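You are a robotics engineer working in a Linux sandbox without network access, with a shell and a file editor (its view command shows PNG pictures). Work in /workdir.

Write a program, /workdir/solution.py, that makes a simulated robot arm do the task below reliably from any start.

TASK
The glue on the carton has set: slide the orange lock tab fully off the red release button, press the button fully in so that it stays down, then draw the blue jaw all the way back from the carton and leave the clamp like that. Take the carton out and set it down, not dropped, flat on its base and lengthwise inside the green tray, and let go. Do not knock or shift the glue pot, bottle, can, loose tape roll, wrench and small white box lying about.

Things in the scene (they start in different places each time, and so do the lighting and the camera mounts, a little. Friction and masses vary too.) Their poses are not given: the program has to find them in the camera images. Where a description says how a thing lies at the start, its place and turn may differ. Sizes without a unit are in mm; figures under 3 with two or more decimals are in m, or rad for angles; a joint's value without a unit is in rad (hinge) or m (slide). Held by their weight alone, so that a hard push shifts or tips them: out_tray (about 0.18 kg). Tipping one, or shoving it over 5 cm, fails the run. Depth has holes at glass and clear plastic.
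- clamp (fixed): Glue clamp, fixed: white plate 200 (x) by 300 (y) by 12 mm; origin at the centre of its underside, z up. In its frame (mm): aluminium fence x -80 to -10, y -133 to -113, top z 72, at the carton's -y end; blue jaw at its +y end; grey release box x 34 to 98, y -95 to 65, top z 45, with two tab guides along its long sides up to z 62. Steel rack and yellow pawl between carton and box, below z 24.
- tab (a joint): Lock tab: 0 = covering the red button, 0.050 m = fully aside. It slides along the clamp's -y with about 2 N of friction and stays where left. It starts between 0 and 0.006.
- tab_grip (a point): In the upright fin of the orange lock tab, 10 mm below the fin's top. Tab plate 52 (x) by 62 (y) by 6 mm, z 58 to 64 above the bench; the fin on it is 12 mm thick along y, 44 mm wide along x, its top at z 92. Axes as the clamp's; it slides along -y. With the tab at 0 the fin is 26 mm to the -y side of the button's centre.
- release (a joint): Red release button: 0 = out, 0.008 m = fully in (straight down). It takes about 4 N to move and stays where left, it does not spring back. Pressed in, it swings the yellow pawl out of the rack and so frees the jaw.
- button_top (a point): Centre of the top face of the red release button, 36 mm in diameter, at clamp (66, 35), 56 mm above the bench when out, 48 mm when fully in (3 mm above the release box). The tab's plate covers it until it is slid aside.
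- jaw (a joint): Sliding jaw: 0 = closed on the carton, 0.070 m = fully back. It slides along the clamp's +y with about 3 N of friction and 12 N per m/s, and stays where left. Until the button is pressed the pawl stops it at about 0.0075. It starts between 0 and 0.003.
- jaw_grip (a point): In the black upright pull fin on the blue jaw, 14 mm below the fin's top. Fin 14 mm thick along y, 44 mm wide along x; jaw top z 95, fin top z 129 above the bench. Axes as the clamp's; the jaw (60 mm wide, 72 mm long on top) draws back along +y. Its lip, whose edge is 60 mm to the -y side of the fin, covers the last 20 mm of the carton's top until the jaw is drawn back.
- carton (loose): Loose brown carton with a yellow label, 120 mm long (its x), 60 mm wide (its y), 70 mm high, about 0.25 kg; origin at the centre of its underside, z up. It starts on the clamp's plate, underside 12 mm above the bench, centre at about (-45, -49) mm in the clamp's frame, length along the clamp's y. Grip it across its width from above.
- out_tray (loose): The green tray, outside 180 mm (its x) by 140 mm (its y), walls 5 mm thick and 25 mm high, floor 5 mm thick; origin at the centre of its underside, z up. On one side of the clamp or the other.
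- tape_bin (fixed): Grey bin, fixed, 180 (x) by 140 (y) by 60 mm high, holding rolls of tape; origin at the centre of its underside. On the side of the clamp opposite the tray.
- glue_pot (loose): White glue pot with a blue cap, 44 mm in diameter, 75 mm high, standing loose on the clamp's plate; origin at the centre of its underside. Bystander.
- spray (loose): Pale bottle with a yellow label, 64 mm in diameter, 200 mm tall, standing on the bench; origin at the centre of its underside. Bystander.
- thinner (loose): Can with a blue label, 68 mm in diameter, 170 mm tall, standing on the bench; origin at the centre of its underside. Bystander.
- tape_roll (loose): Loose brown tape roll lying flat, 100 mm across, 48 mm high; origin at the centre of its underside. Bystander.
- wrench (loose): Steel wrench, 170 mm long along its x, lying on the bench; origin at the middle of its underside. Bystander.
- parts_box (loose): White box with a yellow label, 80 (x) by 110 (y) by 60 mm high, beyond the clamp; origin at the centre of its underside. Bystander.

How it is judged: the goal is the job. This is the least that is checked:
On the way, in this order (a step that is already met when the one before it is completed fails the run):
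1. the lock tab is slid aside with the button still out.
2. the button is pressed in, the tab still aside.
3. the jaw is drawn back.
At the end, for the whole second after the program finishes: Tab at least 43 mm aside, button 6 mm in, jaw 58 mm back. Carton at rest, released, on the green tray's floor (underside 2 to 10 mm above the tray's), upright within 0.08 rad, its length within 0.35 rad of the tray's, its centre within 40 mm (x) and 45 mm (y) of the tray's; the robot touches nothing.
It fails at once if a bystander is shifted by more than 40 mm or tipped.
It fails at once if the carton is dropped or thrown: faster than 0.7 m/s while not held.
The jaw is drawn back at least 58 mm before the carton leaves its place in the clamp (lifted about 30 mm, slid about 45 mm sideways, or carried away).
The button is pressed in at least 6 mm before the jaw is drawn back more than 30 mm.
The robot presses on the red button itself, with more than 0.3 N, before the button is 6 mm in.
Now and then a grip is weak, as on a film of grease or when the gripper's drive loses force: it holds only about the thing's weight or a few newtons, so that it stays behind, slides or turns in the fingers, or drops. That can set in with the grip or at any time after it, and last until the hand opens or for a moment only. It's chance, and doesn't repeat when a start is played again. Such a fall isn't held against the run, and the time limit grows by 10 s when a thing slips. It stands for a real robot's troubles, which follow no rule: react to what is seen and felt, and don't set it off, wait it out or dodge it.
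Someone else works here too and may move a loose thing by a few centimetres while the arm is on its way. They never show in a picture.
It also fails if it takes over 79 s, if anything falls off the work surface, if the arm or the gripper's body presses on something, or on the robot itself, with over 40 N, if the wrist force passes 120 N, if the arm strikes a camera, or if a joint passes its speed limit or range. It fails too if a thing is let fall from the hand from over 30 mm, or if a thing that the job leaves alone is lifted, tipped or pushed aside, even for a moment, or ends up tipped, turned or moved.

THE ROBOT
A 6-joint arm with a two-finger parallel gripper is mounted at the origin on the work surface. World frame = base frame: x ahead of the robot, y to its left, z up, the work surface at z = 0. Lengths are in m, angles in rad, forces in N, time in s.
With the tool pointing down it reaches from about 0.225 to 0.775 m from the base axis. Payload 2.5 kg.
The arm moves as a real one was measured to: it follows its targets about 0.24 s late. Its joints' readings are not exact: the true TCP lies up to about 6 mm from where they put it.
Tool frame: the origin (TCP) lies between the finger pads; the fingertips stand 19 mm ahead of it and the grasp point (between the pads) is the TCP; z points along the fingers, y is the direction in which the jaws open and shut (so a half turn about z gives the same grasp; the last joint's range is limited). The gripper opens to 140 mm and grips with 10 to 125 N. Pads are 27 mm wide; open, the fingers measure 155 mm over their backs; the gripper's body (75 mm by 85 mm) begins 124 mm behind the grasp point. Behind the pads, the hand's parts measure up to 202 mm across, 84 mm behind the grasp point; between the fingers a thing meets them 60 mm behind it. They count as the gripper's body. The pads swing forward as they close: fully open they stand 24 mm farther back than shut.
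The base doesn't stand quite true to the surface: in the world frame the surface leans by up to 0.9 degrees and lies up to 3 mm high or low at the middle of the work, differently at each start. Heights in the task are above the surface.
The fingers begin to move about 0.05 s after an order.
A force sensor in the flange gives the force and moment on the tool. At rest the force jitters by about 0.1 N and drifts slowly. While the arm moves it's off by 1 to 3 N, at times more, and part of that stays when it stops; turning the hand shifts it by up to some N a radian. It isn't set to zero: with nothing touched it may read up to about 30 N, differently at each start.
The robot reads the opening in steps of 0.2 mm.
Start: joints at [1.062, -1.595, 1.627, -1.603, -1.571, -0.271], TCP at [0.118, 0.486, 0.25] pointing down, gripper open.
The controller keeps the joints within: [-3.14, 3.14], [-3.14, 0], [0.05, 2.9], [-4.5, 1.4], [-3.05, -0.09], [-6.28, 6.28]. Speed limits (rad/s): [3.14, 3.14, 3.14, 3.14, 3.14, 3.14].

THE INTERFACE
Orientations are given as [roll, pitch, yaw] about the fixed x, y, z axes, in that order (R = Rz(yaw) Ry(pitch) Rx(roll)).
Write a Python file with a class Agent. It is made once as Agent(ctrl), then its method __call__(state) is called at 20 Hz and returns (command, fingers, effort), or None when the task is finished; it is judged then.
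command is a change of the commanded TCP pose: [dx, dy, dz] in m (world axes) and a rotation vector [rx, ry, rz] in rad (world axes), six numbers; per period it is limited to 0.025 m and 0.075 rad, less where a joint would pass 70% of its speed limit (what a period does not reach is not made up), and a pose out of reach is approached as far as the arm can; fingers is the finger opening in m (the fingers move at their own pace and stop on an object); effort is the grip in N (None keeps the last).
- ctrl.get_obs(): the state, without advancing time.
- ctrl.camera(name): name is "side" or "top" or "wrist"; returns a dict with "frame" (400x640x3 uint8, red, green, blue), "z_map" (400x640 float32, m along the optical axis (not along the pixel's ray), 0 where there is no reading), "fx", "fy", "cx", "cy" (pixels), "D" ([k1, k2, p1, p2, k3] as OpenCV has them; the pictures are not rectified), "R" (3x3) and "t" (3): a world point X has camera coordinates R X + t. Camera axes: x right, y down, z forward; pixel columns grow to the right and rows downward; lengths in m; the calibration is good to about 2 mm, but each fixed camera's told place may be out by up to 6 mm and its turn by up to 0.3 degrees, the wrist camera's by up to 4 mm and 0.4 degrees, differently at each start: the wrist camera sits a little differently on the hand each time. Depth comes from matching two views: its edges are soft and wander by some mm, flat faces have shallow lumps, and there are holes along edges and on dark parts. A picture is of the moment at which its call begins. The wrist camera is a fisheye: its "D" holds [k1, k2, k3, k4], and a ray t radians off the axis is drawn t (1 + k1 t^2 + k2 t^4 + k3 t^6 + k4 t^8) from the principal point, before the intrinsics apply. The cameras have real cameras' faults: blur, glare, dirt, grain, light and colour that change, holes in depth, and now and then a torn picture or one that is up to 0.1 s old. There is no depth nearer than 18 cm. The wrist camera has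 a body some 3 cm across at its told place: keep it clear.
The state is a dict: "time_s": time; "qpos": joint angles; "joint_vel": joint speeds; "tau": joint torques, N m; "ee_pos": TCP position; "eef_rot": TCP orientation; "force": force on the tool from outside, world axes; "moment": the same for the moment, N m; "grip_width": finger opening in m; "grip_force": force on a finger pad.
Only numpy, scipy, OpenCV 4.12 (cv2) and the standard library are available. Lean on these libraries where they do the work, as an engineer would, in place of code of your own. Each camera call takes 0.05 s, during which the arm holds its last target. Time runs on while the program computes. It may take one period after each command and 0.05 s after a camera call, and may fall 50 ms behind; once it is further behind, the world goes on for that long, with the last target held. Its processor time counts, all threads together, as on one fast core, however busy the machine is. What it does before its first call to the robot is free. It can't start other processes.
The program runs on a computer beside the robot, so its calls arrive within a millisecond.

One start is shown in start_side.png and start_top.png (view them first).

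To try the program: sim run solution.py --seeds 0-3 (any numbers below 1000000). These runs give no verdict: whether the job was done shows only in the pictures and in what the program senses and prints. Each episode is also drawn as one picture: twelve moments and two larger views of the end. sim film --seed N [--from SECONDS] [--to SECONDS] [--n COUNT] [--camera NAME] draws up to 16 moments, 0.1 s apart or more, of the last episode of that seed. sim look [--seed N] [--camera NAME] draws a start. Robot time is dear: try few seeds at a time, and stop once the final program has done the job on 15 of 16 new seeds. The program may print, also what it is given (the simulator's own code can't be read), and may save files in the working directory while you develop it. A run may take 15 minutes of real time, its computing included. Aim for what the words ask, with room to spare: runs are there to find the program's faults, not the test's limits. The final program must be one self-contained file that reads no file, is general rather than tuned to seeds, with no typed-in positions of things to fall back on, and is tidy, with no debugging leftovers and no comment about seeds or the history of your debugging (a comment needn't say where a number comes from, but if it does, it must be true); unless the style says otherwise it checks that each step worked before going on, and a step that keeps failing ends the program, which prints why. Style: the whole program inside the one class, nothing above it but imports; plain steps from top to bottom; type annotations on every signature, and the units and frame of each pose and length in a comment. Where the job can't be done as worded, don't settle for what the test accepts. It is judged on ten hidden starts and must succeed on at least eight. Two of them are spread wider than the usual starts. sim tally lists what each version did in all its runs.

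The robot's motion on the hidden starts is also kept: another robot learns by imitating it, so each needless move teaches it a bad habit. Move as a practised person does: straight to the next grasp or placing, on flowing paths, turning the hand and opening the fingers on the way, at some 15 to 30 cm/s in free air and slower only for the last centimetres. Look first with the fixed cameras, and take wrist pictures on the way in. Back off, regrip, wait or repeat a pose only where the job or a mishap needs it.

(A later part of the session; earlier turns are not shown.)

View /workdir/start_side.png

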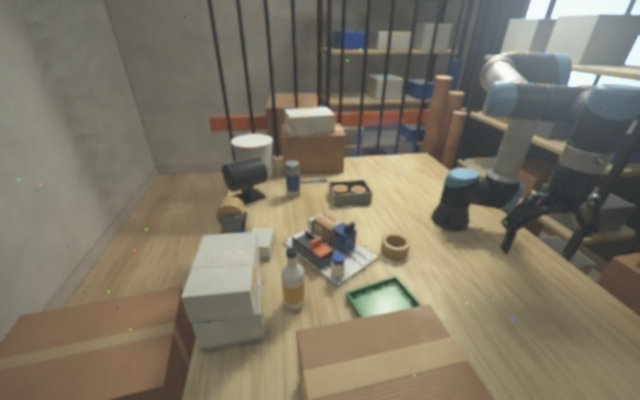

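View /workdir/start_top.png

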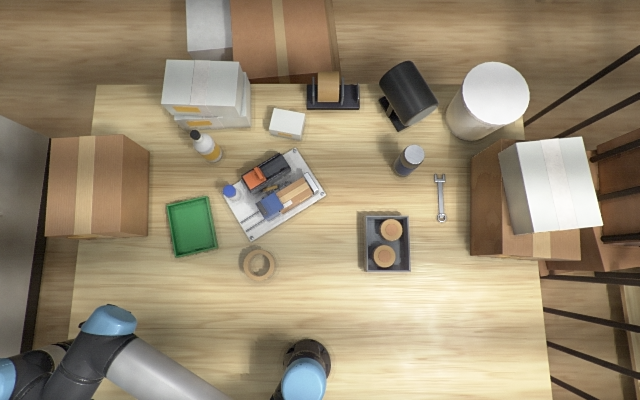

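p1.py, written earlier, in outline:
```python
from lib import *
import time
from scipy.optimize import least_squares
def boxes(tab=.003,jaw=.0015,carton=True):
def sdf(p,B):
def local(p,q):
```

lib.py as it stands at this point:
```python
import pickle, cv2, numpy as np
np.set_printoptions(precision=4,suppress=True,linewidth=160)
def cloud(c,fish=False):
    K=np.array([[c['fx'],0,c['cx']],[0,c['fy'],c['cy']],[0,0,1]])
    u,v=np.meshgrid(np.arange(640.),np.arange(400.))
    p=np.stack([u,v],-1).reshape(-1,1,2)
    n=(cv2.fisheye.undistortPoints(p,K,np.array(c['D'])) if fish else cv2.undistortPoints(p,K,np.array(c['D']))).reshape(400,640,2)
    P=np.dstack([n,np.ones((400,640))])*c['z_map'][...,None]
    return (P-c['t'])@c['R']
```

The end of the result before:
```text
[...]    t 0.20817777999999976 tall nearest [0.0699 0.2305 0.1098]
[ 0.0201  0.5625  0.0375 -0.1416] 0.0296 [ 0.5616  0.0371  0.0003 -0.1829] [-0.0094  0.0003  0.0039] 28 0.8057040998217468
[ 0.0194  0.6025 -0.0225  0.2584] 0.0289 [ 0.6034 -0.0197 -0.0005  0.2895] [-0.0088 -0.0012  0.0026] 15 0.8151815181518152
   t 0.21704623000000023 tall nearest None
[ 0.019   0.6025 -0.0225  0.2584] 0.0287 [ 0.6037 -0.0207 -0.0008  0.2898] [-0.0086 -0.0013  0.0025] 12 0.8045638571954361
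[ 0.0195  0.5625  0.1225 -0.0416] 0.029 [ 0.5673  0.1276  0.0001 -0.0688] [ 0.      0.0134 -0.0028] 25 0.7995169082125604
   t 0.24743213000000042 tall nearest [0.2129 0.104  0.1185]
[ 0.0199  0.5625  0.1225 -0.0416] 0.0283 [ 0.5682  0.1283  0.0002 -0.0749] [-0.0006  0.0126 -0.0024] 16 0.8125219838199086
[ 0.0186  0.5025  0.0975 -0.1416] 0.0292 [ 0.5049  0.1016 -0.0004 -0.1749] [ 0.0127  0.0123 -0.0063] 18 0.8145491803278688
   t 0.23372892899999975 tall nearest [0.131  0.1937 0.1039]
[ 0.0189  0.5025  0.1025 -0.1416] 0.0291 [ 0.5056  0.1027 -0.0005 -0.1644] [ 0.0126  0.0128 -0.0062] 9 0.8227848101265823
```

```bash
cd /workdir; cat > exp1.py <<'E'
import pickle, numpy as np, cv2, sys
sys.path.insert(0,'/workdir')
from scipy.spatial.transform import Rotation as Rot
from p1 import find, local
class Agent:
    def __init__(s, ctrl):
        s.c=ctrl; s.g=s.run(); s.moves=[]; s.log=[]; s.pics=[]; s.w=.14; s.eff=40; s.tag=''
    def __call__(s, st):
        s.st=st
        try: next(s.g)
        except StopIteration:
            pickle.dump((s.log,s.pics,s.q,s.pl),open(f'/workdir/data/e_{s.q[0]:.2f}.pkl','wb')); return None
        t=s.c.get_obs()['time_s']+.05
        tgt=s.goal-sum(d*(1-s.prof(t-t0,T)) for t0,T,d in s.moves)
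        d=tgt-s.cmd; d[:3]*=min(1,.024/max(1e-9,np.linalg.norm(d[:3]))); d[3]=np.clip(d[3],-.07,.07); s.cmd=s.cmd+d
        s.log.append((s.tag,st,s.cmd.copy()))
        return np.r_[d[:3],0,0,d[3]],s.w,s.eff
    def prof(s,t,T):
        r=min(.4,T/2); t=np.clip(t,0,T); f=lambda u:(np.clip(u,0,r)**2/(2*r)+max(u-r,0))
        return (f(t)-f(t-(T-r)))/(T-r)
    def go(s,p,v=.25,ov=0):
        d=p-s.goal; T=max(np.linalg.norm(d[:3])/v,abs(d[3])/1.1); T=T+min(.4,max(T,.15)); t0=s.c.get_obs()['time_s']
        s.moves.append((t0,T,d)); s.goal=p.copy()
        while s.st['time_s']<t0+T-ov: yield
    def wait(s,T):
        for _ in range(int(T*20)): yield
    def at(s,x,y,z,a=0):
        c,n=np.cos(s.q[3]),np.sin(s.q[3]); p=s.q[:2]+np.array([c*x-n*y,n*x+c*y])
        return np.r_[p,z+p@s.pl[:2]+s.pl[2],s.q[3]+a]
    def pic(s,n='wrist'):
        s.pics.append((s.tag,s.c.get_obs(),s.c.camera(n)))
    def creep(s,p,v,thr):
        f0=s.st['force'].copy(); d=p-s.goal; u=d[:3]/np.linalg.norm(d[:3])
        for _ in s.go(p,v,-.3):
            if -(s.st['force']-f0)@u>thr:
                s.moves=[]; s.goal=np.r_[s.st['ee_pos'],s.goal[3]]; print(s.tag,'contact',local(s.st['ee_pos'][None],s.q)); break
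            yield
        yield from s.wait(.6)
    def run(s):
        s.cmd=np.r_[s.st['ee_pos'],s.st['eef_rot'][2]]; s.goal=s.cmd.copy()
        s.q,s.pl,_=find(s.c.camera('top')); s.w=0
        s.tag='fly'
        for i,_ in enumerate(s.go(s.at(.066,.04,.24),ov=.2)):
            if i>30 and i%8==0: s.pic()
            yield
        s.tag='down'
        for i,_ in enumerate(s.go(s.at(.066,.04,.097),.12)):
            if i%6==0: s.pic()
            yield
        s.tag='tab'
        yield from s.go(s.at(.066,-.015,.097),.08,-.3)
        yield from s.creep(s.at(.066,-.042,.097),.012,6); s.pic()
        s.tag='tobtn'
        yield from s.go(s.at(.066,.038,.097),.15,-.3); s.pic()
        s.tag='btn'
        yield from s.creep(s.at(.066,.038,.055),.015,10); s.pic()
        s.tag='tojaw'
        yield from s.go(s.at(.066,.038,.135),.15,.1)
        yield from s.go(s.at(-.045,.015,.128),.15,-.3); s.pic()
        s.tag='jaw'
        yield from s.go(s.at(-.045,.093,.128),.08,-.3)
        yield from s.creep(s.at(-.045,.12,.128),.012,6); s.pic()
        s.tag='tocarton'
        yield from s.go(s.at(-.045,.05,.16),.15,.2); s.w=.1
        for i,_ in enumerate(s.go(s.at(-.045,-.049,.15,np.pi/2),.15,-.3)):
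            if i%12==0: s.pic()
            yield
        s.pic()
        yield from s.go(s.at(-.045,-.049,.06,np.pi/2),.12,-.3); s.pic()
        s.tag='grip'; s.w=0
        yield from s.wait(1); s.pic()
        s.tag='lift'
        yield from s.go(s.at(-.045,-.049,.2,np.pi/2),.15,-.5); s.pic(); s.pic('top')
        s.tag='put'
        yield from s.go(s.at(-.045,-.049,.07,np.pi/2),.15,-.3)
        yield from s.creep(s.at(-.045,-.049,.05,np.pi/2),.015,4)
E
sim run exp1.py --seeds 2; ls data pics
```

```text
seed 2: ran (31.97 s, 0.22 s of it while the program computed)
  peaks (forces smoothed over 0.04 s; joint_speed as a share of its limit): {'wrist_N': 29.27, 'joint_speed': 0.41}
  printed:
    [ 0.0195  0.5825 -0.1175 -0.8416] 0.0296 [ 0.5837 -0.1161 -0.0004 -0.8165] [0.0056 0.0105 0.0057] 17 0.8142753095411508
    tab contact [[ 0.0662 -0.029   0.1048]]
    btn contact [[0.0661 0.0381 0.0706]]
    jaw contact [[-0.0453  0.1054  0.1373]]
    put contact [[-0.0448 -0.0489  0.0681]]
seed 2 drawn, picture: /workdir/pics/film_9_2.png
1 run
data:
e_0.58.pkl
s0.pkl
s1.pkl
s2.pkl
s3.pkl
s4.pkl
s5.pkl
s6.pkl
s7.pkl

pics:
film_9_2.png
look_1.png
look_2.png
look_3.png
look_4.png
look_5.png
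look_6.png
look_7.png
```

```bash
cd /workdir; cat > v2.py <<'E'
from lib import *
from p1 import local
log,pics,q,pl=pickle.load(open('data/e_0.58.pkl','rb'))
f0=log[0][1]['force']
c,s=np.cos(q[3]),np.sin(q[3]); R=np.array([[c,-s,0],[s,c,0],[0,0,1]])
last=None
for i,(tag,st,cmd) in enumerate(log):
    if tag in('tab','btn','jaw','grip','put','lift') and i%2==0 or i%8==0:
        print(tag,'%.2f'%st['time_s'],(local(cmd[None,:3],q)[0]*1e3).round(1),(local(st['ee_pos'][None],q)[0]*1e3).round(1),((st['force']-f0)@R).round(1),round(st['grip_width'],4),round(st['grip_force'],1))
ims=[]
for tag,st,c in pics:
    im=c['frame'][...,::-1].copy(); cv2.putText(im,f"{tag} {st['time_s']:.1f}",(5,20),0,.7,(0,255,255),2); ims.append(im)
print(len(ims))
while len(ims)%3: ims.append(0*im)
cv2.imwrite('m.png',np.vstack([np.hstack(ims[i:i+3]) for i in range(0,len(ims),3)]))
E
python3 v2.py
```

View /workdir/m.png

View /workdir/pics/film_9_2.png

```text
fly 0.00 [-757.    72.7  250.6] [-757.8   72.7  250.6] [0. 0. 0.] 0.14 0.0
fly 0.67 [-695.4   70.2  250.5] [-744.4   72.3  250.6] [-1.3  0.6 -0.7] 0.0552 0.0
fly 1.07 [-595.5   66.3  250.2] [-665.4   70.2  250.7] [ 0.2 -1.7  0.7] 0.0 0.0
fly 1.47 [-495.5   62.3  249.9] [-566.6   66.6  250.3] [ 0.4 -1.  -1.5] 0.0 0.0
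fly 1.87 [-384.1   57.9  249.6] [-467.1   62.7  249.9] [ 0.7 -2.6 -0.4] 0.0 0.0
fly 2.32 [-271.7   53.4  249.3] [-355.7   58.3  249.6] [-0.2 -2.6 -0. ] 0.0 0.0
fly 2.77 [-159.3   48.9  249. ] [-243.4   53.7  249.6] [-1.7 -2.8 -1.2] 0.0 0.0
fly 3.22 [-46.9  44.5 248.7] [-131.    49.1  249.5] [-0.4 -4.7 -0.4] 0.0 0.0
fly 3.67 [ 53.8  40.5 248.4] [-18.3  44.4 249.5] [-1.2 -4.7  0.9] 0.0 0.0
down 4.22 [ 66.   40.  212.4] [ 62.1  40.2 239.3] [-2.9 -3.  -0. ] 0.0 0.0
down 4.67 [ 66.   40.  158.4] [ 66.2  40.2 193.9] [-2.8 -3.2  1.2] 0.0 0.0
down 5.12 [ 66.   40.  110.9] [ 66.3  40.1 139.7] [-2.7 -4.5 -0.6] 0.0 0.0
tab 5.37 [ 66.   39.8 105.4] [ 66.1  40.  116.2] [-4.  -3.4 -0.1] 0.0 0.0
tab 5.47 [ 66.   37.8 105.3] [ 66.   40.  110.8] [-2.4 -4.1 -0.1] 0.0 0.0
tab 5.57 [ 66.   33.8 105.3] [ 66.   39.7 107.9] [-3.1 -3.4  0.5] 0.0 0.0
tab 5.67 [ 66.   27.8 105.2] [ 66.   38.4 106.5] [-2.4 -3.4  0.1] 0.0 0.0
tab 5.77 [ 66.   20.  105.1] [ 65.9  35.7 105.8] [-2.1 -3.7  1. ] 0.0 0.0
tab 5.87 [ 66.  12. 105.] [ 66.   31.3 105.5] [-2.1 -4.   0.2] 0.0 0.0
tab 5.97 [ 66.   4. 105.] [ 66.   25.2 105.3] [-3.4 -3.1  0.1] 0.0 0.0
tab 6.07 [ 66.   -3.6 104.9] [ 66.1  18.4 105.2] [-2.5 -1.1 -0.3] -0.0 1.2
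tab 6.17 [ 66.   -9.4 104.8] [ 66.2  10.9 105.1] [-1.3 -0.9 -0.9] -0.0 1.2
tab 6.27 [ 66.  -13.1 104.8] [ 66.2   3.5 105. ] [ 0.3 -1.9 -1.5] -0.0 1.2
tab 6.37 [ 66.  -14.9 104.7] [ 66.3  -3.1 105. ] [-1.6 -0.8 -1.1] -0.0 1.1
tab 6.47 [ 66.  -15.  104.7] [ 66.3  -8.1 105. ] [-1.7 -1.6 -0.8] -0.0 1.1
tab 6.57 [ 66.  -15.  104.7] [ 66.3 -11.4 105. ] [-1.1 -1.2 -0.4] -0.0 1.1
tab 6.67 [ 66.  -15.  104.7] [ 66.3 -13.2 105. ] [-1.2 -1.6 -0.3] -0.0 1.0
tab 6.77 [ 66.  -15.  104.7] [ 66.2 -14.  104.9] [-0.4 -0.4 -0.6] -0.0 1.0
tab 6.87 [ 66.  -15.3 104.7] [ 66.2 -14.4 104.9] [-0.4 -0.8  0.3] -0.0 1.0
tab 6.97 [ 66.  -15.9 104.7] [ 66.2 -14.6 104.9] [-0.6 -0.8 -0. ] -0.0 1.0
tab 7.07 [ 66.  -16.8 104.7] [ 66.2 -14.9 104.9] [-0.5 -1.2  0.1] -0.0 1.0
tab 7.17 [ 66.  -18.  104.7] [ 66.2 -15.3 104.9] [-0.8 -1.   0.2] -0.0 1.0
tab 7.27 [ 66.  -19.2 104.7] [ 66.2 -16.  104.9] [-1.8 -1.6  0.6] -0.0 1.0
tab 7.37 [ 66.  -20.4 104.7] [ 66.2 -16.9 104.9] [-2.  -0.9  0.2] -0.0 1.0
tab 7.47 [ 66.  -21.6 104.7] [ 66.2 -18.  104.9] [-1.5 -1.1 -0.1] -0.0 1.0
tab 7.57 [ 66.  -22.8 104.7] [ 66.2 -19.1 104.9] [-1.5 -1.7  0.2] -0.0 1.0
tab 7.67 [ 66.  -24.  104.6] [ 66.2 -20.3 104.9] [-1.  -1.2 -0.4] -0.0 1.0
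tab 7.77 [ 66.  -25.2 104.6] [ 66.2 -21.5 104.9] [-1.2 -1.4 -0.5] -0.0 1.0
tab 7.87 [ 66.  -26.4 104.6] [ 66.2 -22.7 104.8] [-1.3 -1.4 -0.1] -0.0 1.0
tab 7.97 [ 66.  -27.6 104.6] [ 66.2 -23.9 104.8] [-0.3 -1.3  0.3] -0.0 1.0
tab 8.07 [ 66.  -28.8 104.6] [ 66.2 -25.1 104.8] [-1.4 -0.6  0.7] -0.0 1.0
tab 8.17 [ 66.  -30.  104.6] [ 66.2 -26.3 104.8] [-0.6 -1.4  0.1] -0.0 1.0
tab 8.27 [ 66.  -31.2 104.6] [ 66.2 -27.5 104.8] [-1.7 -1.7 -0.1] -0.0 1.0
tab 8.37 [ 66.  -32.4 104.5] [ 66.2 -28.5 104.8] [-0.8  1.9 -1. ] -0.0 2.6
tab 8.47 [ 66.2 -29.  104.8] [ 66.2 -29.  104.8] [ 1.5  7.7 -3.1] -0.0 5.2
tab 8.57 [ 66.2 -29.  104.8] [ 66.1 -29.4 104.7] [ 2.2 10.6 -4.7] -0.0 7.1
tab 8.67 [ 66.2 -29.  104.8] [ 66.1 -29.  104.8] [ 1.4  6.9 -3.2] -0.0 5.2
tab 8.77 [ 66.2 -29.  104.8] [ 66.2 -28.7 104.8] [ 0.4  3.5 -3. ] -0.0 3.7
tab 8.87 [ 66.2 -29.  104.8] [ 66.2 -28.5 104.8] [ 0.2  2.7 -1.7] -0.0 2.9
tab 8.97 [ 66.2 -29.  104.8] [ 66.2 -28.5 104.8] [ 0.1  1.9 -2.2] -0.0 2.6
tobtn 9.22 [ 66.1 -24.8 104.8] [ 66.2 -28.4 104.8] [-0.3  1.2 -2. ] -0.0 2.3
tobtn 9.62 [ 66.   21.5 105.2] [ 66.3 -12.7 105. ] [-3.  -4.8 -0. ] -0.0 0.0
tobtn 10.02 [ 66.   38.  105.3] [ 66.2  28.7 105.3] [-3.6 -3.9  0.3] -0.0 0.0
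btn 10.37 [ 66.   38.  105.2] [ 66.   37.4 105.3] [-2.6 -4.2 -0.3] -0.0 0.0
btn 10.47 [ 66.   38.  104.6] [ 66.   37.7 105.3] [-2.5 -4.4 -0.4] -0.0 0.0
btn 10.57 [ 66.   38.  103.7] [ 66.   37.9 105.2] [-2.4 -4.4 -0.5] -0.0 0.0
btn 10.67 [ 66.   38.  102.3] [ 66.   37.9 104.8] [-2.6 -3.6 -0.3] -0.0 0.0
btn 10.77 [ 66.   38.  100.8] [ 66.   38.  104.2] [-2.1 -3.9 -0. ] -0.0 0.0
btn 10.87 [66.  38.  99.3] [ 66.   38.  103.2] [-2.6 -4.4 -0.4] -0.0 0.0
btn 10.97 [66.  38.  97.8] [ 66.   38.  101.9] [-2.4 -3.8  0.1] -0.0 0.0
btn 11.07 [66.  38.  96.3] [ 66.   38.  100.5] [-2.4 -4.2  0.3] -0.0 0.0
btn 11.17 [66.  38.  94.8] [66.  38.  99.1] [-3.  -3.5  0.4] -0.0 0.0
btn 11.27 [66.  38.  93.3] [66.  38.  97.6] [-2.6 -3.5  0.7] -0.0 0.0
btn 11.37 [66.  38.  91.8] [66.  38.  96.1] [-2.6 -4.2  0.5] -0.0 0.0
btn 11.47 [66.  38.  90.3] [66.  38.  94.6] [-2.6 -4.3  0.3] -0.0 0.0
btn 11.57 [66.  38.  88.8] [66.  38.  93.1] [-3.  -4.2 -0.4] -0.0 0.0
btn 11.67 [66.  38.  87.3] [66.  38.  91.6] [-2.2 -3.8 -0.1] -0.0 0.0
btn 11.77 [66.  38.  85.8] [66.  38.  90.1] [-2.5 -3.3  1. ] -0.0 0.0
btn 11.87 [66.  38.  84.3] [66.  38.  88.6] [-2.4 -3.1  0.6] -0.0 0.0
btn 11.97 [66.  38.  82.8] [66.  38.  87.1] [-2.6 -3.4  0.9] -0.0 0.0
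btn 12.07 [66.  38.  81.3] [66.  38.  85.6] [-1.9 -3.4 -0. ] -0.0 0.0
btn 12.17 [66.  38.  79.8] [66.  38.  84.1] [-3.1 -3.  -0.5] -0.0 0.0
btn 12.27 [66.  38.  78.3] [66.  38.  82.6] [-2.1 -3.7  0.3] -0.0 0.0
btn 12.37 [66.  38.  76.8] [66.  38.  81.1] [-2.8 -3.3  0.5] -0.0 0.0
btn 12.47 [66.  38.  75.3] [66.  38.  79.6] [-2.4 -4.1  0.3] -0.0 0.0
btn 12.57 [66.  38.  73.8] [66.  38.  78.1] [-2.3 -3.7 -0.2] -0.0 0.0
btn 12.67 [66.  38.  72.3] [66.  38.  76.9] [-4.2 -5.3  4.5] -0.0 2.0
btn 12.77 [66.  38.  70.8] [66.  38.1 75.5] [-4.5 -4.3  4.5] -0.0 2.0
btn 12.87 [66.  38.  69.3] [66.  38.1 74. ] [-5.  -4.6  5.2] -0.0 2.0
btn 12.97 [66.  38.  67.8] [66.  38.1 72.5] [-4.3 -4.1  4.6] -0.0 2.0
btn 13.07 [66.  38.  66.3] [66.  38.1 71. ] [-4.1 -3.6  3.6] -0.0 2.0
btn 13.17 [66.1 38.1 70.6] [66.1 38.2 70.4] [-14.   -9.1  27.3] 0.0 13.1
btn 13.27 [66.1 38.1 70.6] [66.1 38.2 70.5] [-12.3  -8.5  20.7] 0.0 10.2
btn 13.37 [66.1 38.1 70.6] [66.  38.2 70.6] [-8.7 -7.1 12.1] 0.0 5.8
btn 13.47 [66.1 38.1 70.6] [66.  38.2 70.7] [-6.7 -6.3  7.5] -0.0 3.6
btn 13.57 [66.1 38.1 70.6] [66.1 38.2 70.7] [-5.9 -5.8  5.5] -0.0 2.5
btn 13.67 [66.1 38.1 70.6] [66.1 38.1 70.8] [-4.5 -5.1  4.5] -0.0 2.0
tojaw 14.12 [ 66.   38.1 100.6] [66.  38.1 75.5] [-2.9 -3.2 -1.3] -0.0 0.0
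tojaw 14.52 [ 66.  38. 142.] [ 66.3  38.2 116.7] [-3.1 -3.5 -0.9] -0.0 0.0
tojaw 14.92 [ 36.7  31.9 141.5] [ 61.1  37.  141.1] [-2.7 -4.2 -0.1] -0.0 0.0
tojaw 15.32 [-21.6  19.8 137.9] [ 19.2  28.4 140.6] [-3.3 -4.   1.5] -0.0 0.0
tojaw 15.72 [-45.   15.  136.5] [-31.2  18.  137.6] [-2.4 -3.8 -0.5] -0.0 0.0
jaw 16.17 [-45.   16.  136.5] [-44.5  15.1 136.6] [-2.4 -3.7  0.4] -0.0 0.0
jaw 16.27 [-45.   19.  136.5] [-44.8  15.1 136.5] [-1.7 -3.5 -0. ] -0.0 0.0
jaw 16.37 [-45.   24.  136.6] [-44.9  15.8 136.5] [-2.1 -3.7  0.2] -0.0 0.0
jaw 16.47 [-45.   31.  136.7] [-44.9  17.7 136.6] [-1.8 -4.2  0. ] -0.0 0.0
jaw 16.57 [-45.   39.  136.8] [-44.9  21.3 136.6] [-3.1 -4.3  0.4] -0.0 0.0
jaw 16.67 [-45.   47.  136.9] [-44.9  26.6 136.7] [-2.4 -4.1 -1.3] -0.0 0.0
jaw 16.77 [-45.  55. 137.] [-44.9  33.2 136.7] [-2.7 -4.9  0.2] -0.0 0.0
jaw 16.87 [-45.  63. 137.] [-44.9  40.1 136.8] [-3.7 -9.7  1.9] -0.0 2.3
jaw 16.97 [-45.   71.  137.1] [-45.   47.8 136.9] [-4.1 -7.7  1.3] -0.0 2.0
jaw 17.07 [-45.   78.9 137.2] [-45.1  55.7 137. ] [-6.1 -7.1  1.9] -0.0 2.0
jaw 17.17 [-45.   85.4 137.3] [-45.1  63.6 137. ] [-6.6 -9.1  1.8] -0.0 2.0
jaw 17.27 [-45.   89.9 137.3] [-45.2  71.4 137.1] [-5.5 -7.4  1.2] -0.0 1.9
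jaw 17.37 [-45.   92.4 137.4] [-45.2  78.5 137.1] [-6.2 -6.9  1.1] -0.0 1.9
jaw 17.47 [-45.   93.  137.4] [-45.2  84.2 137.2] [-5.1 -7.5  0. ] -0.0 1.7
jaw 17.57 [-45.   93.  137.4] [-45.2  88.2 137.2] [-5.3 -7.   1.1] -0.0 1.6
jaw 17.67 [-45.   93.  137.4] [-45.2  90.6 137.2] [-5.1 -7.3  0.9] -0.0 1.6
jaw 17.77 [-45.   93.  137.4] [-45.2  91.7 137.2] [-5.2 -7.   0.9] -0.0 1.5
jaw 17.87 [-45.   93.1 137.4] [-45.2  92.2 137.3] [-5.1 -6.9  1.3] -0.0 1.5
jaw 17.97 [-45.   93.6 137.4] [-45.2  92.5 137.3] [-4.8 -7.1  1.1] -0.0 1.5
jaw 18.07 [-45.   94.3 137.4] [-45.2  92.7 137.3] [-4.9 -7.4  1.6] -0.0 1.5
jaw 18.17 [-45.   95.4 137.4] [-45.2  93.  137.3] [-5.  -6.9  1.7] -0.0 1.5
jaw 18.27 [-45.   96.6 137.4] [-45.2  93.6 137.3] [-5.7 -6.8  2.1] -0.0 1.6
jaw 18.37 [-45.   97.8 137.4] [-45.2  94.4 137.3] [-5.9 -7.   2.3] -0.0 1.6
jaw 18.47 [-45.   99.  137.4] [-45.3  95.4 137.3] [-6.2 -7.3  2.4] -0.0 1.6
jaw 18.57 [-45.  100.2 137.5] [-45.3  96.5 137.3] [-5.9 -6.8  0.8] -0.0 1.6
jaw 18.67 [-45.  101.4 137.5] [-45.3  97.7 137.3] [-4.8 -7.   1.2] -0.0 1.6
jaw 18.77 [-45.  102.6 137.5] [-45.3  98.8 137.3] [-5.5 -6.7  1. ] -0.0 1.6
jaw 18.87 [-45.  103.8 137.5] [-45.3 100.  137.3] [-5.6 -6.4  1.4] -0.0 1.6
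jaw 18.97 [-45.  105.  137.5] [-45.3 101.2 137.3] [-6.3 -6.5  0.9] -0.0 1.6
jaw 19.07 [-45.  106.2 137.5] [-45.3 102.4 137.4] [-5.7 -7.7  1. ] -0.0 1.6
jaw 19.17 [-45.  107.4 137.5] [-45.3 103.6 137.4] [-6.3 -7.2  1. ] -0.0 1.6
jaw 19.27 [-45.  108.6 137.6] [-45.3 104.8 137.4] [-5.6 -7.3  1.3] -0.0 1.6
jaw 19.37 [-45.3 105.4 137.3] [-45.3 105.4 137.3] [ -6.8 -15.    4.2] -0.0 5.5
jaw 19.47 [-45.3 105.4 137.3] [-45.3 105.7 137.3] [ -7.9 -18.9   6.6] -0.0 8.0
jaw 19.57 [-45.3 105.4 137.3] [-45.2 105.4 137.3] [ -7.3 -15.5   4.4] -0.0 5.9
jaw 19.67 [-45.3 105.4 137.3] [-45.3 105.1 137.3] [ -5.8 -12.5   3.6] -0.0 4.1
jaw 19.77 [-45.3 105.4 137.3] [-45.3 105.  137.3] [ -5. -10.   3.] -0.0 3.2
jaw 19.87 [-45.3 105.4 137.3] [-45.3 104.9 137.3] [-5.2 -9.4  2.5] -0.0 2.8
tocarton 20.22 [-45.2  95.2 143.1] [-45.3 104.6 137.5] [-3.4 -4.7 -1.6] -0.0 0.5
tocarton 20.62 [-45.   55.  166.1] [-45.   81.5 150.9] [-3.1 -2.4 -0.9] -0.0 0.0
tocarton 21.07 [-45.   32.7 167. ] [-44.9  48.8 167.2] [-3.6 -2.9  0.5] 0.0724 0.0
tocarton 21.52 [-45.    1.5 163.4] [-44.9  21.9 165.7] [-1.3 -2.5 -0.6] 0.0999 0.0
tocarton 21.92 [-45.  -26.3 160.3] [-44.9  -6.4 162.6] [ 0.7 -2.5  0.6] 0.0999 0.0
tocarton 22.37 [-45.  -48.5 157.8] [-44.9 -36.4 159.2] [ 1.5 -1.8  0.3] 0.0999 0.0
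tocarton 22.82 [-45.  -49.  157.4] [-45.  -48.4 157.9] [ 0.2 -1.1  0.8] 0.0999 0.0
tocarton 23.27 [-45.  -49.  127.8] [-44.9 -48.9 151.4] [ 0.6 -1.3  0.8] 0.0999 0.0
tocarton 23.67 [-45.  -49.   81.3] [-44.7 -48.9 113.6] [ 0.6 -1.8  0.8] 0.0999 0.0
tocarton 24.07 [-45.  -49.   67.8] [-44.9 -49.   75.5] [ 1. -2. -0.] 0.0999 0.0
grip 24.42 [-45.  -49.   67.8] [-45.  -49.   68.3] [ 0.9 -2.4  0.4] 0.0999 0.0
grip 24.52 [-45.  -49.   67.8] [-45. -49.  68.] [ 0.6 -1.9  0.1] 0.0777 0.0
grip 24.62 [-45.  -49.   67.8] [-44.6 -48.9  68.3] [ 2.2 -0.2 -0.2] 0.0587 41.9
grip 24.72 [-45.  -49.   67.8] [-44.7 -48.9  68.2] [ 1.3 -1.9  5.4] 0.0587 42.3
grip 24.82 [-45.  -49.   67.8] [-44.7 -48.9  68.2] [ 1.1 -2.1  5.5] 0.0587 42.3
grip 24.92 [-45.  -49.   67.8] [-44.7 -48.9  68.2] [ 1.3 -2.1  5.4] 0.0587 42.3
grip 25.02 [-45.  -49.   67.8] [-44.7 -48.9  68.2] [ 1.  -2.1  6. ] 0.0587 42.3
grip 25.12 [-45.  -49.   67.8] [-44.7 -48.9  68.2] [ 1.1 -2.1  5.7] 0.0587 42.3
grip 25.22 [-45.  -49.   67.8] [-44.7 -48.9  68.2] [ 1.1 -1.9  5.8] 0.0588 42.3
grip 25.32 [-45.  -49.   67.8] [-44.7 -48.9  68.2] [ 0.9 -2.4  5.6] 0.0588 42.3
lift 25.47 [-45.  -49.   69.7] [-44.7 -48.9  68.2] [ 0.7 -2.3  5.9] 0.0588 42.3
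lift 25.57 [-45.  -49.   75.3] [-44.8 -49.   68.2] [ 1.2 -1.5  1.4] 0.0587 41.9
lift 25.67 [-45.  -49.   84.7] [-45.2 -49.1  69.1] [ 0.9 -1.8 -2.1] 0.0587 41.7
lift 25.77 [-45.  -49.   97.8] [-45.2 -49.1  72.6] [ 1.  -1.2 -2.6] 0.0587 41.7
lift 25.87 [-45.  -49.  112.8] [-45.2 -49.1  79.3] [ 0.8 -1.1 -2.7] 0.0587 41.7
lift 25.97 [-45.  -49.  127.8] [-45.1 -49.   89.2] [ 0.1 -2.  -2.7] 0.0587 41.7
lift 26.07 [-45.  -49.  142.8] [-44.9 -49.  101.6] [ 0.5 -2.3 -2.3] 0.0587 41.7
lift 26.17 [-45.  -49.  157.8] [-44.8 -48.9 115.4] [ 0.9 -1.9 -2.9] 0.0587 41.7
lift 26.27 [-45.  -49.  172.8] [-44.7 -48.9 129.9] [-0.2 -2.5 -3.6] 0.0587 41.7
lift 26.37 [-45. -49. 187.] [-44.6 -48.9 144.6] [ 0.3 -2.3 -3.3] 0.0587 41.7
lift 26.47 [-45.  -49.  197.6] [-44.6 -48.8 159.5] [ 0.4 -1.9 -2.6] 0.0587 41.7
lift 26.57 [-45.  -49.  204.5] [-44.6 -48.8 173.7] [ 1.5 -2.5 -2.5] 0.0587 41.7
lift 26.67 [-45.  -49.  207.6] [-44.6 -48.9 186. ] [ 0.9 -1.5 -1.5] 0.0587 41.7
lift 26.77 [-45.  -49.  207.8] [-44.7 -48.9 195.4] [ 0.5 -1.8 -1. ] 0.0587 41.7
lift 26.87 [-45.  -49.  207.8] [-44.8 -48.9 201.6] [ 0.5 -2.2 -2.2] 0.0587 41.7
lift 26.97 [-45.  -49.  207.8] [-44.9 -49.  204.8] [ 0.2 -2.  -2.7] 0.0587 41.7
lift 27.07 [-45.  -49.  207.8] [-45.  -49.  206.3] [ 0.5 -2.1 -2.7] 0.0587 41.7
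lift 27.17 [-45.  -49.  207.8] [-45.1 -49.  207. ] [ 0.8 -1.9 -2.6] 0.0587 41.7
put 27.27 [-45.  -49.  207.3] [-45.1 -49.  207.4] [ 0.4 -2.  -2.5] 0.0587 41.7
put 27.47 [-45.  -49.  203.6] [-45.1 -49.  207.5] [ 0.6 -2.4 -2.2] 0.0587 41.7
put 27.57 [-45.  -49.  196.1] [-45.1 -49.  207. ] [ 1.  -2.2 -2.5] 0.0587 41.7
put 27.67 [-45.  -49.  184.8] [-45.  -49.  204.7] [ 0.6 -1.1 -1.1] 0.0587 41.7
put 27.77 [-45.  -49.  170.3] [-45.  -49.  199.7] [ 0.9 -2.3 -1.5] 0.0587 41.7
put 27.87 [-45.  -49.  155.3] [-44.9 -48.9 191.3] [ 0.1 -1.7 -0.8] 0.0587 41.7
put 27.97 [-45.  -49.  140.3] [-44.8 -48.9 179.9] [ 0.8 -0.1 -0.9] 0.0587 41.7
put 28.07 [-45.  -49.  125.3] [-44.7 -48.9 166.6] [ 1.3 -1.9 -0.6] 0.0587 41.7
put 28.17 [-45.  -49.  110.3] [-44.6 -48.9 152.4] [-0.3 -2.3 -1.9] 0.0587 41.7
put 28.27 [-45.  -49.   96.6] [-44.6 -48.9 137.8] [ 0.6 -1.5 -1.1] 0.0587 41.7
put 28.37 [-45.  -49.   86.6] [-44.6 -48.9 123. ] [ 1.9 -1.8 -0.9] 0.0587 41.7
put 28.47 [-45.  -49.   80.3] [-44.7 -48.9 109. ] [ 0.7 -1.3 -2.3] 0.0587 41.7
put 28.57 [-45.  -49.   77.8] [-44.8 -48.9  97.2] [ 0.9 -1.8 -2.6] 0.0587 41.7
put 28.67 [-45.  -49.   77.8] [-45.  -49.   88.5] [ 1.5 -1.5 -2. ] 0.0587 41.7
put 28.77 [-45.  -49.   77.8] [-45.1 -49.   82.9] [-0.  -1.7 -1.3] 0.0587 41.7
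put 28.87 [-45.  -49.   77.8] [-45.1 -49.   80.1] [ 1.1 -0.5 -1.7] 0.0587 41.7
put 28.97 [-45.  -49.   77.7] [-45.1 -49.   78.7] [ 0.1 -1.8 -2.1] 0.0587 41.7
put 29.07 [-45.  -49.   77.4] [-45.1 -49.   78.1] [ 0.5 -1.7 -1.8] 0.0587 41.7
put 29.17 [-45.  -49.   76.6] [-45.1 -49.   77.8] [ 0.6 -2.  -1.5] 0.0587 41.7
put 29.27 [-45.  -49.   75.5] [-45.1 -49.   77.4] [ 0.7 -2.4 -1.6] 0.0587 41.7
put 29.37 [-45. -49.  74.] [-45.1 -49.   76.9] [ 0.3 -1.9 -1.3] 0.0587 41.7
put 29.47 [-45.  -49.   72.5] [-45.1 -49.   76. ] [ 0.8 -2.1 -0.8] 0.0587 41.7
put 29.57 [-45. -49.  71.] [-45.1 -49.   74.9] [ 0.  -2.  -1.7] 0.0587 41.7
put 29.67 [-45.  -49.   69.5] [-45.1 -49.   73.5] [ 0.5 -2.  -1.5] 0.0587 41.7
put 29.77 [-45. -49.  68.] [-45.1 -49.   72.1] [-0.  -2.4 -1.6] 0.0587 41.7
put 29.87 [-45.  -49.   66.5] [-45.1 -49.   70.6] [ 0.2 -2.8 -1.8] 0.0587 41.7
put 29.97 [-45. -49.  65.] [-45.1 -49.   69.2] [ 0.4 -2.6 -1. ] 0.0587 41.7
put 30.07 [-44.8 -48.9  68.1] [-44.8 -48.9  68.1] [-0.6 -2.3 11.9] 0.0588 42.9
put 30.17 [-44.8 -48.9  68.1] [-44.2 -48.7  68. ] [-3.9 -3.7 27.3] 0.0588 44.3
put 30.27 [-44.8 -48.9  68.1] [-44.2 -48.7  68.1] [-0.6 -1.8 13.1] 0.0588 43.0
put 30.37 [-44.8 -48.9  68.1] [-44.3 -48.7  68.2] [ 1.4 -0.8  5.6] 0.0588 42.4
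put 30.47 [-44.8 -48.9  68.1] [-44.5 -48.8  68.2] [ 1.2 -1.5  3.4] 0.0587 42.1
put 30.57 [-44.8 -48.9  68.1] [-44.6 -48.9  68.2] [ 1.3 -1.7  1.6] 0.0587 42.0
24
```

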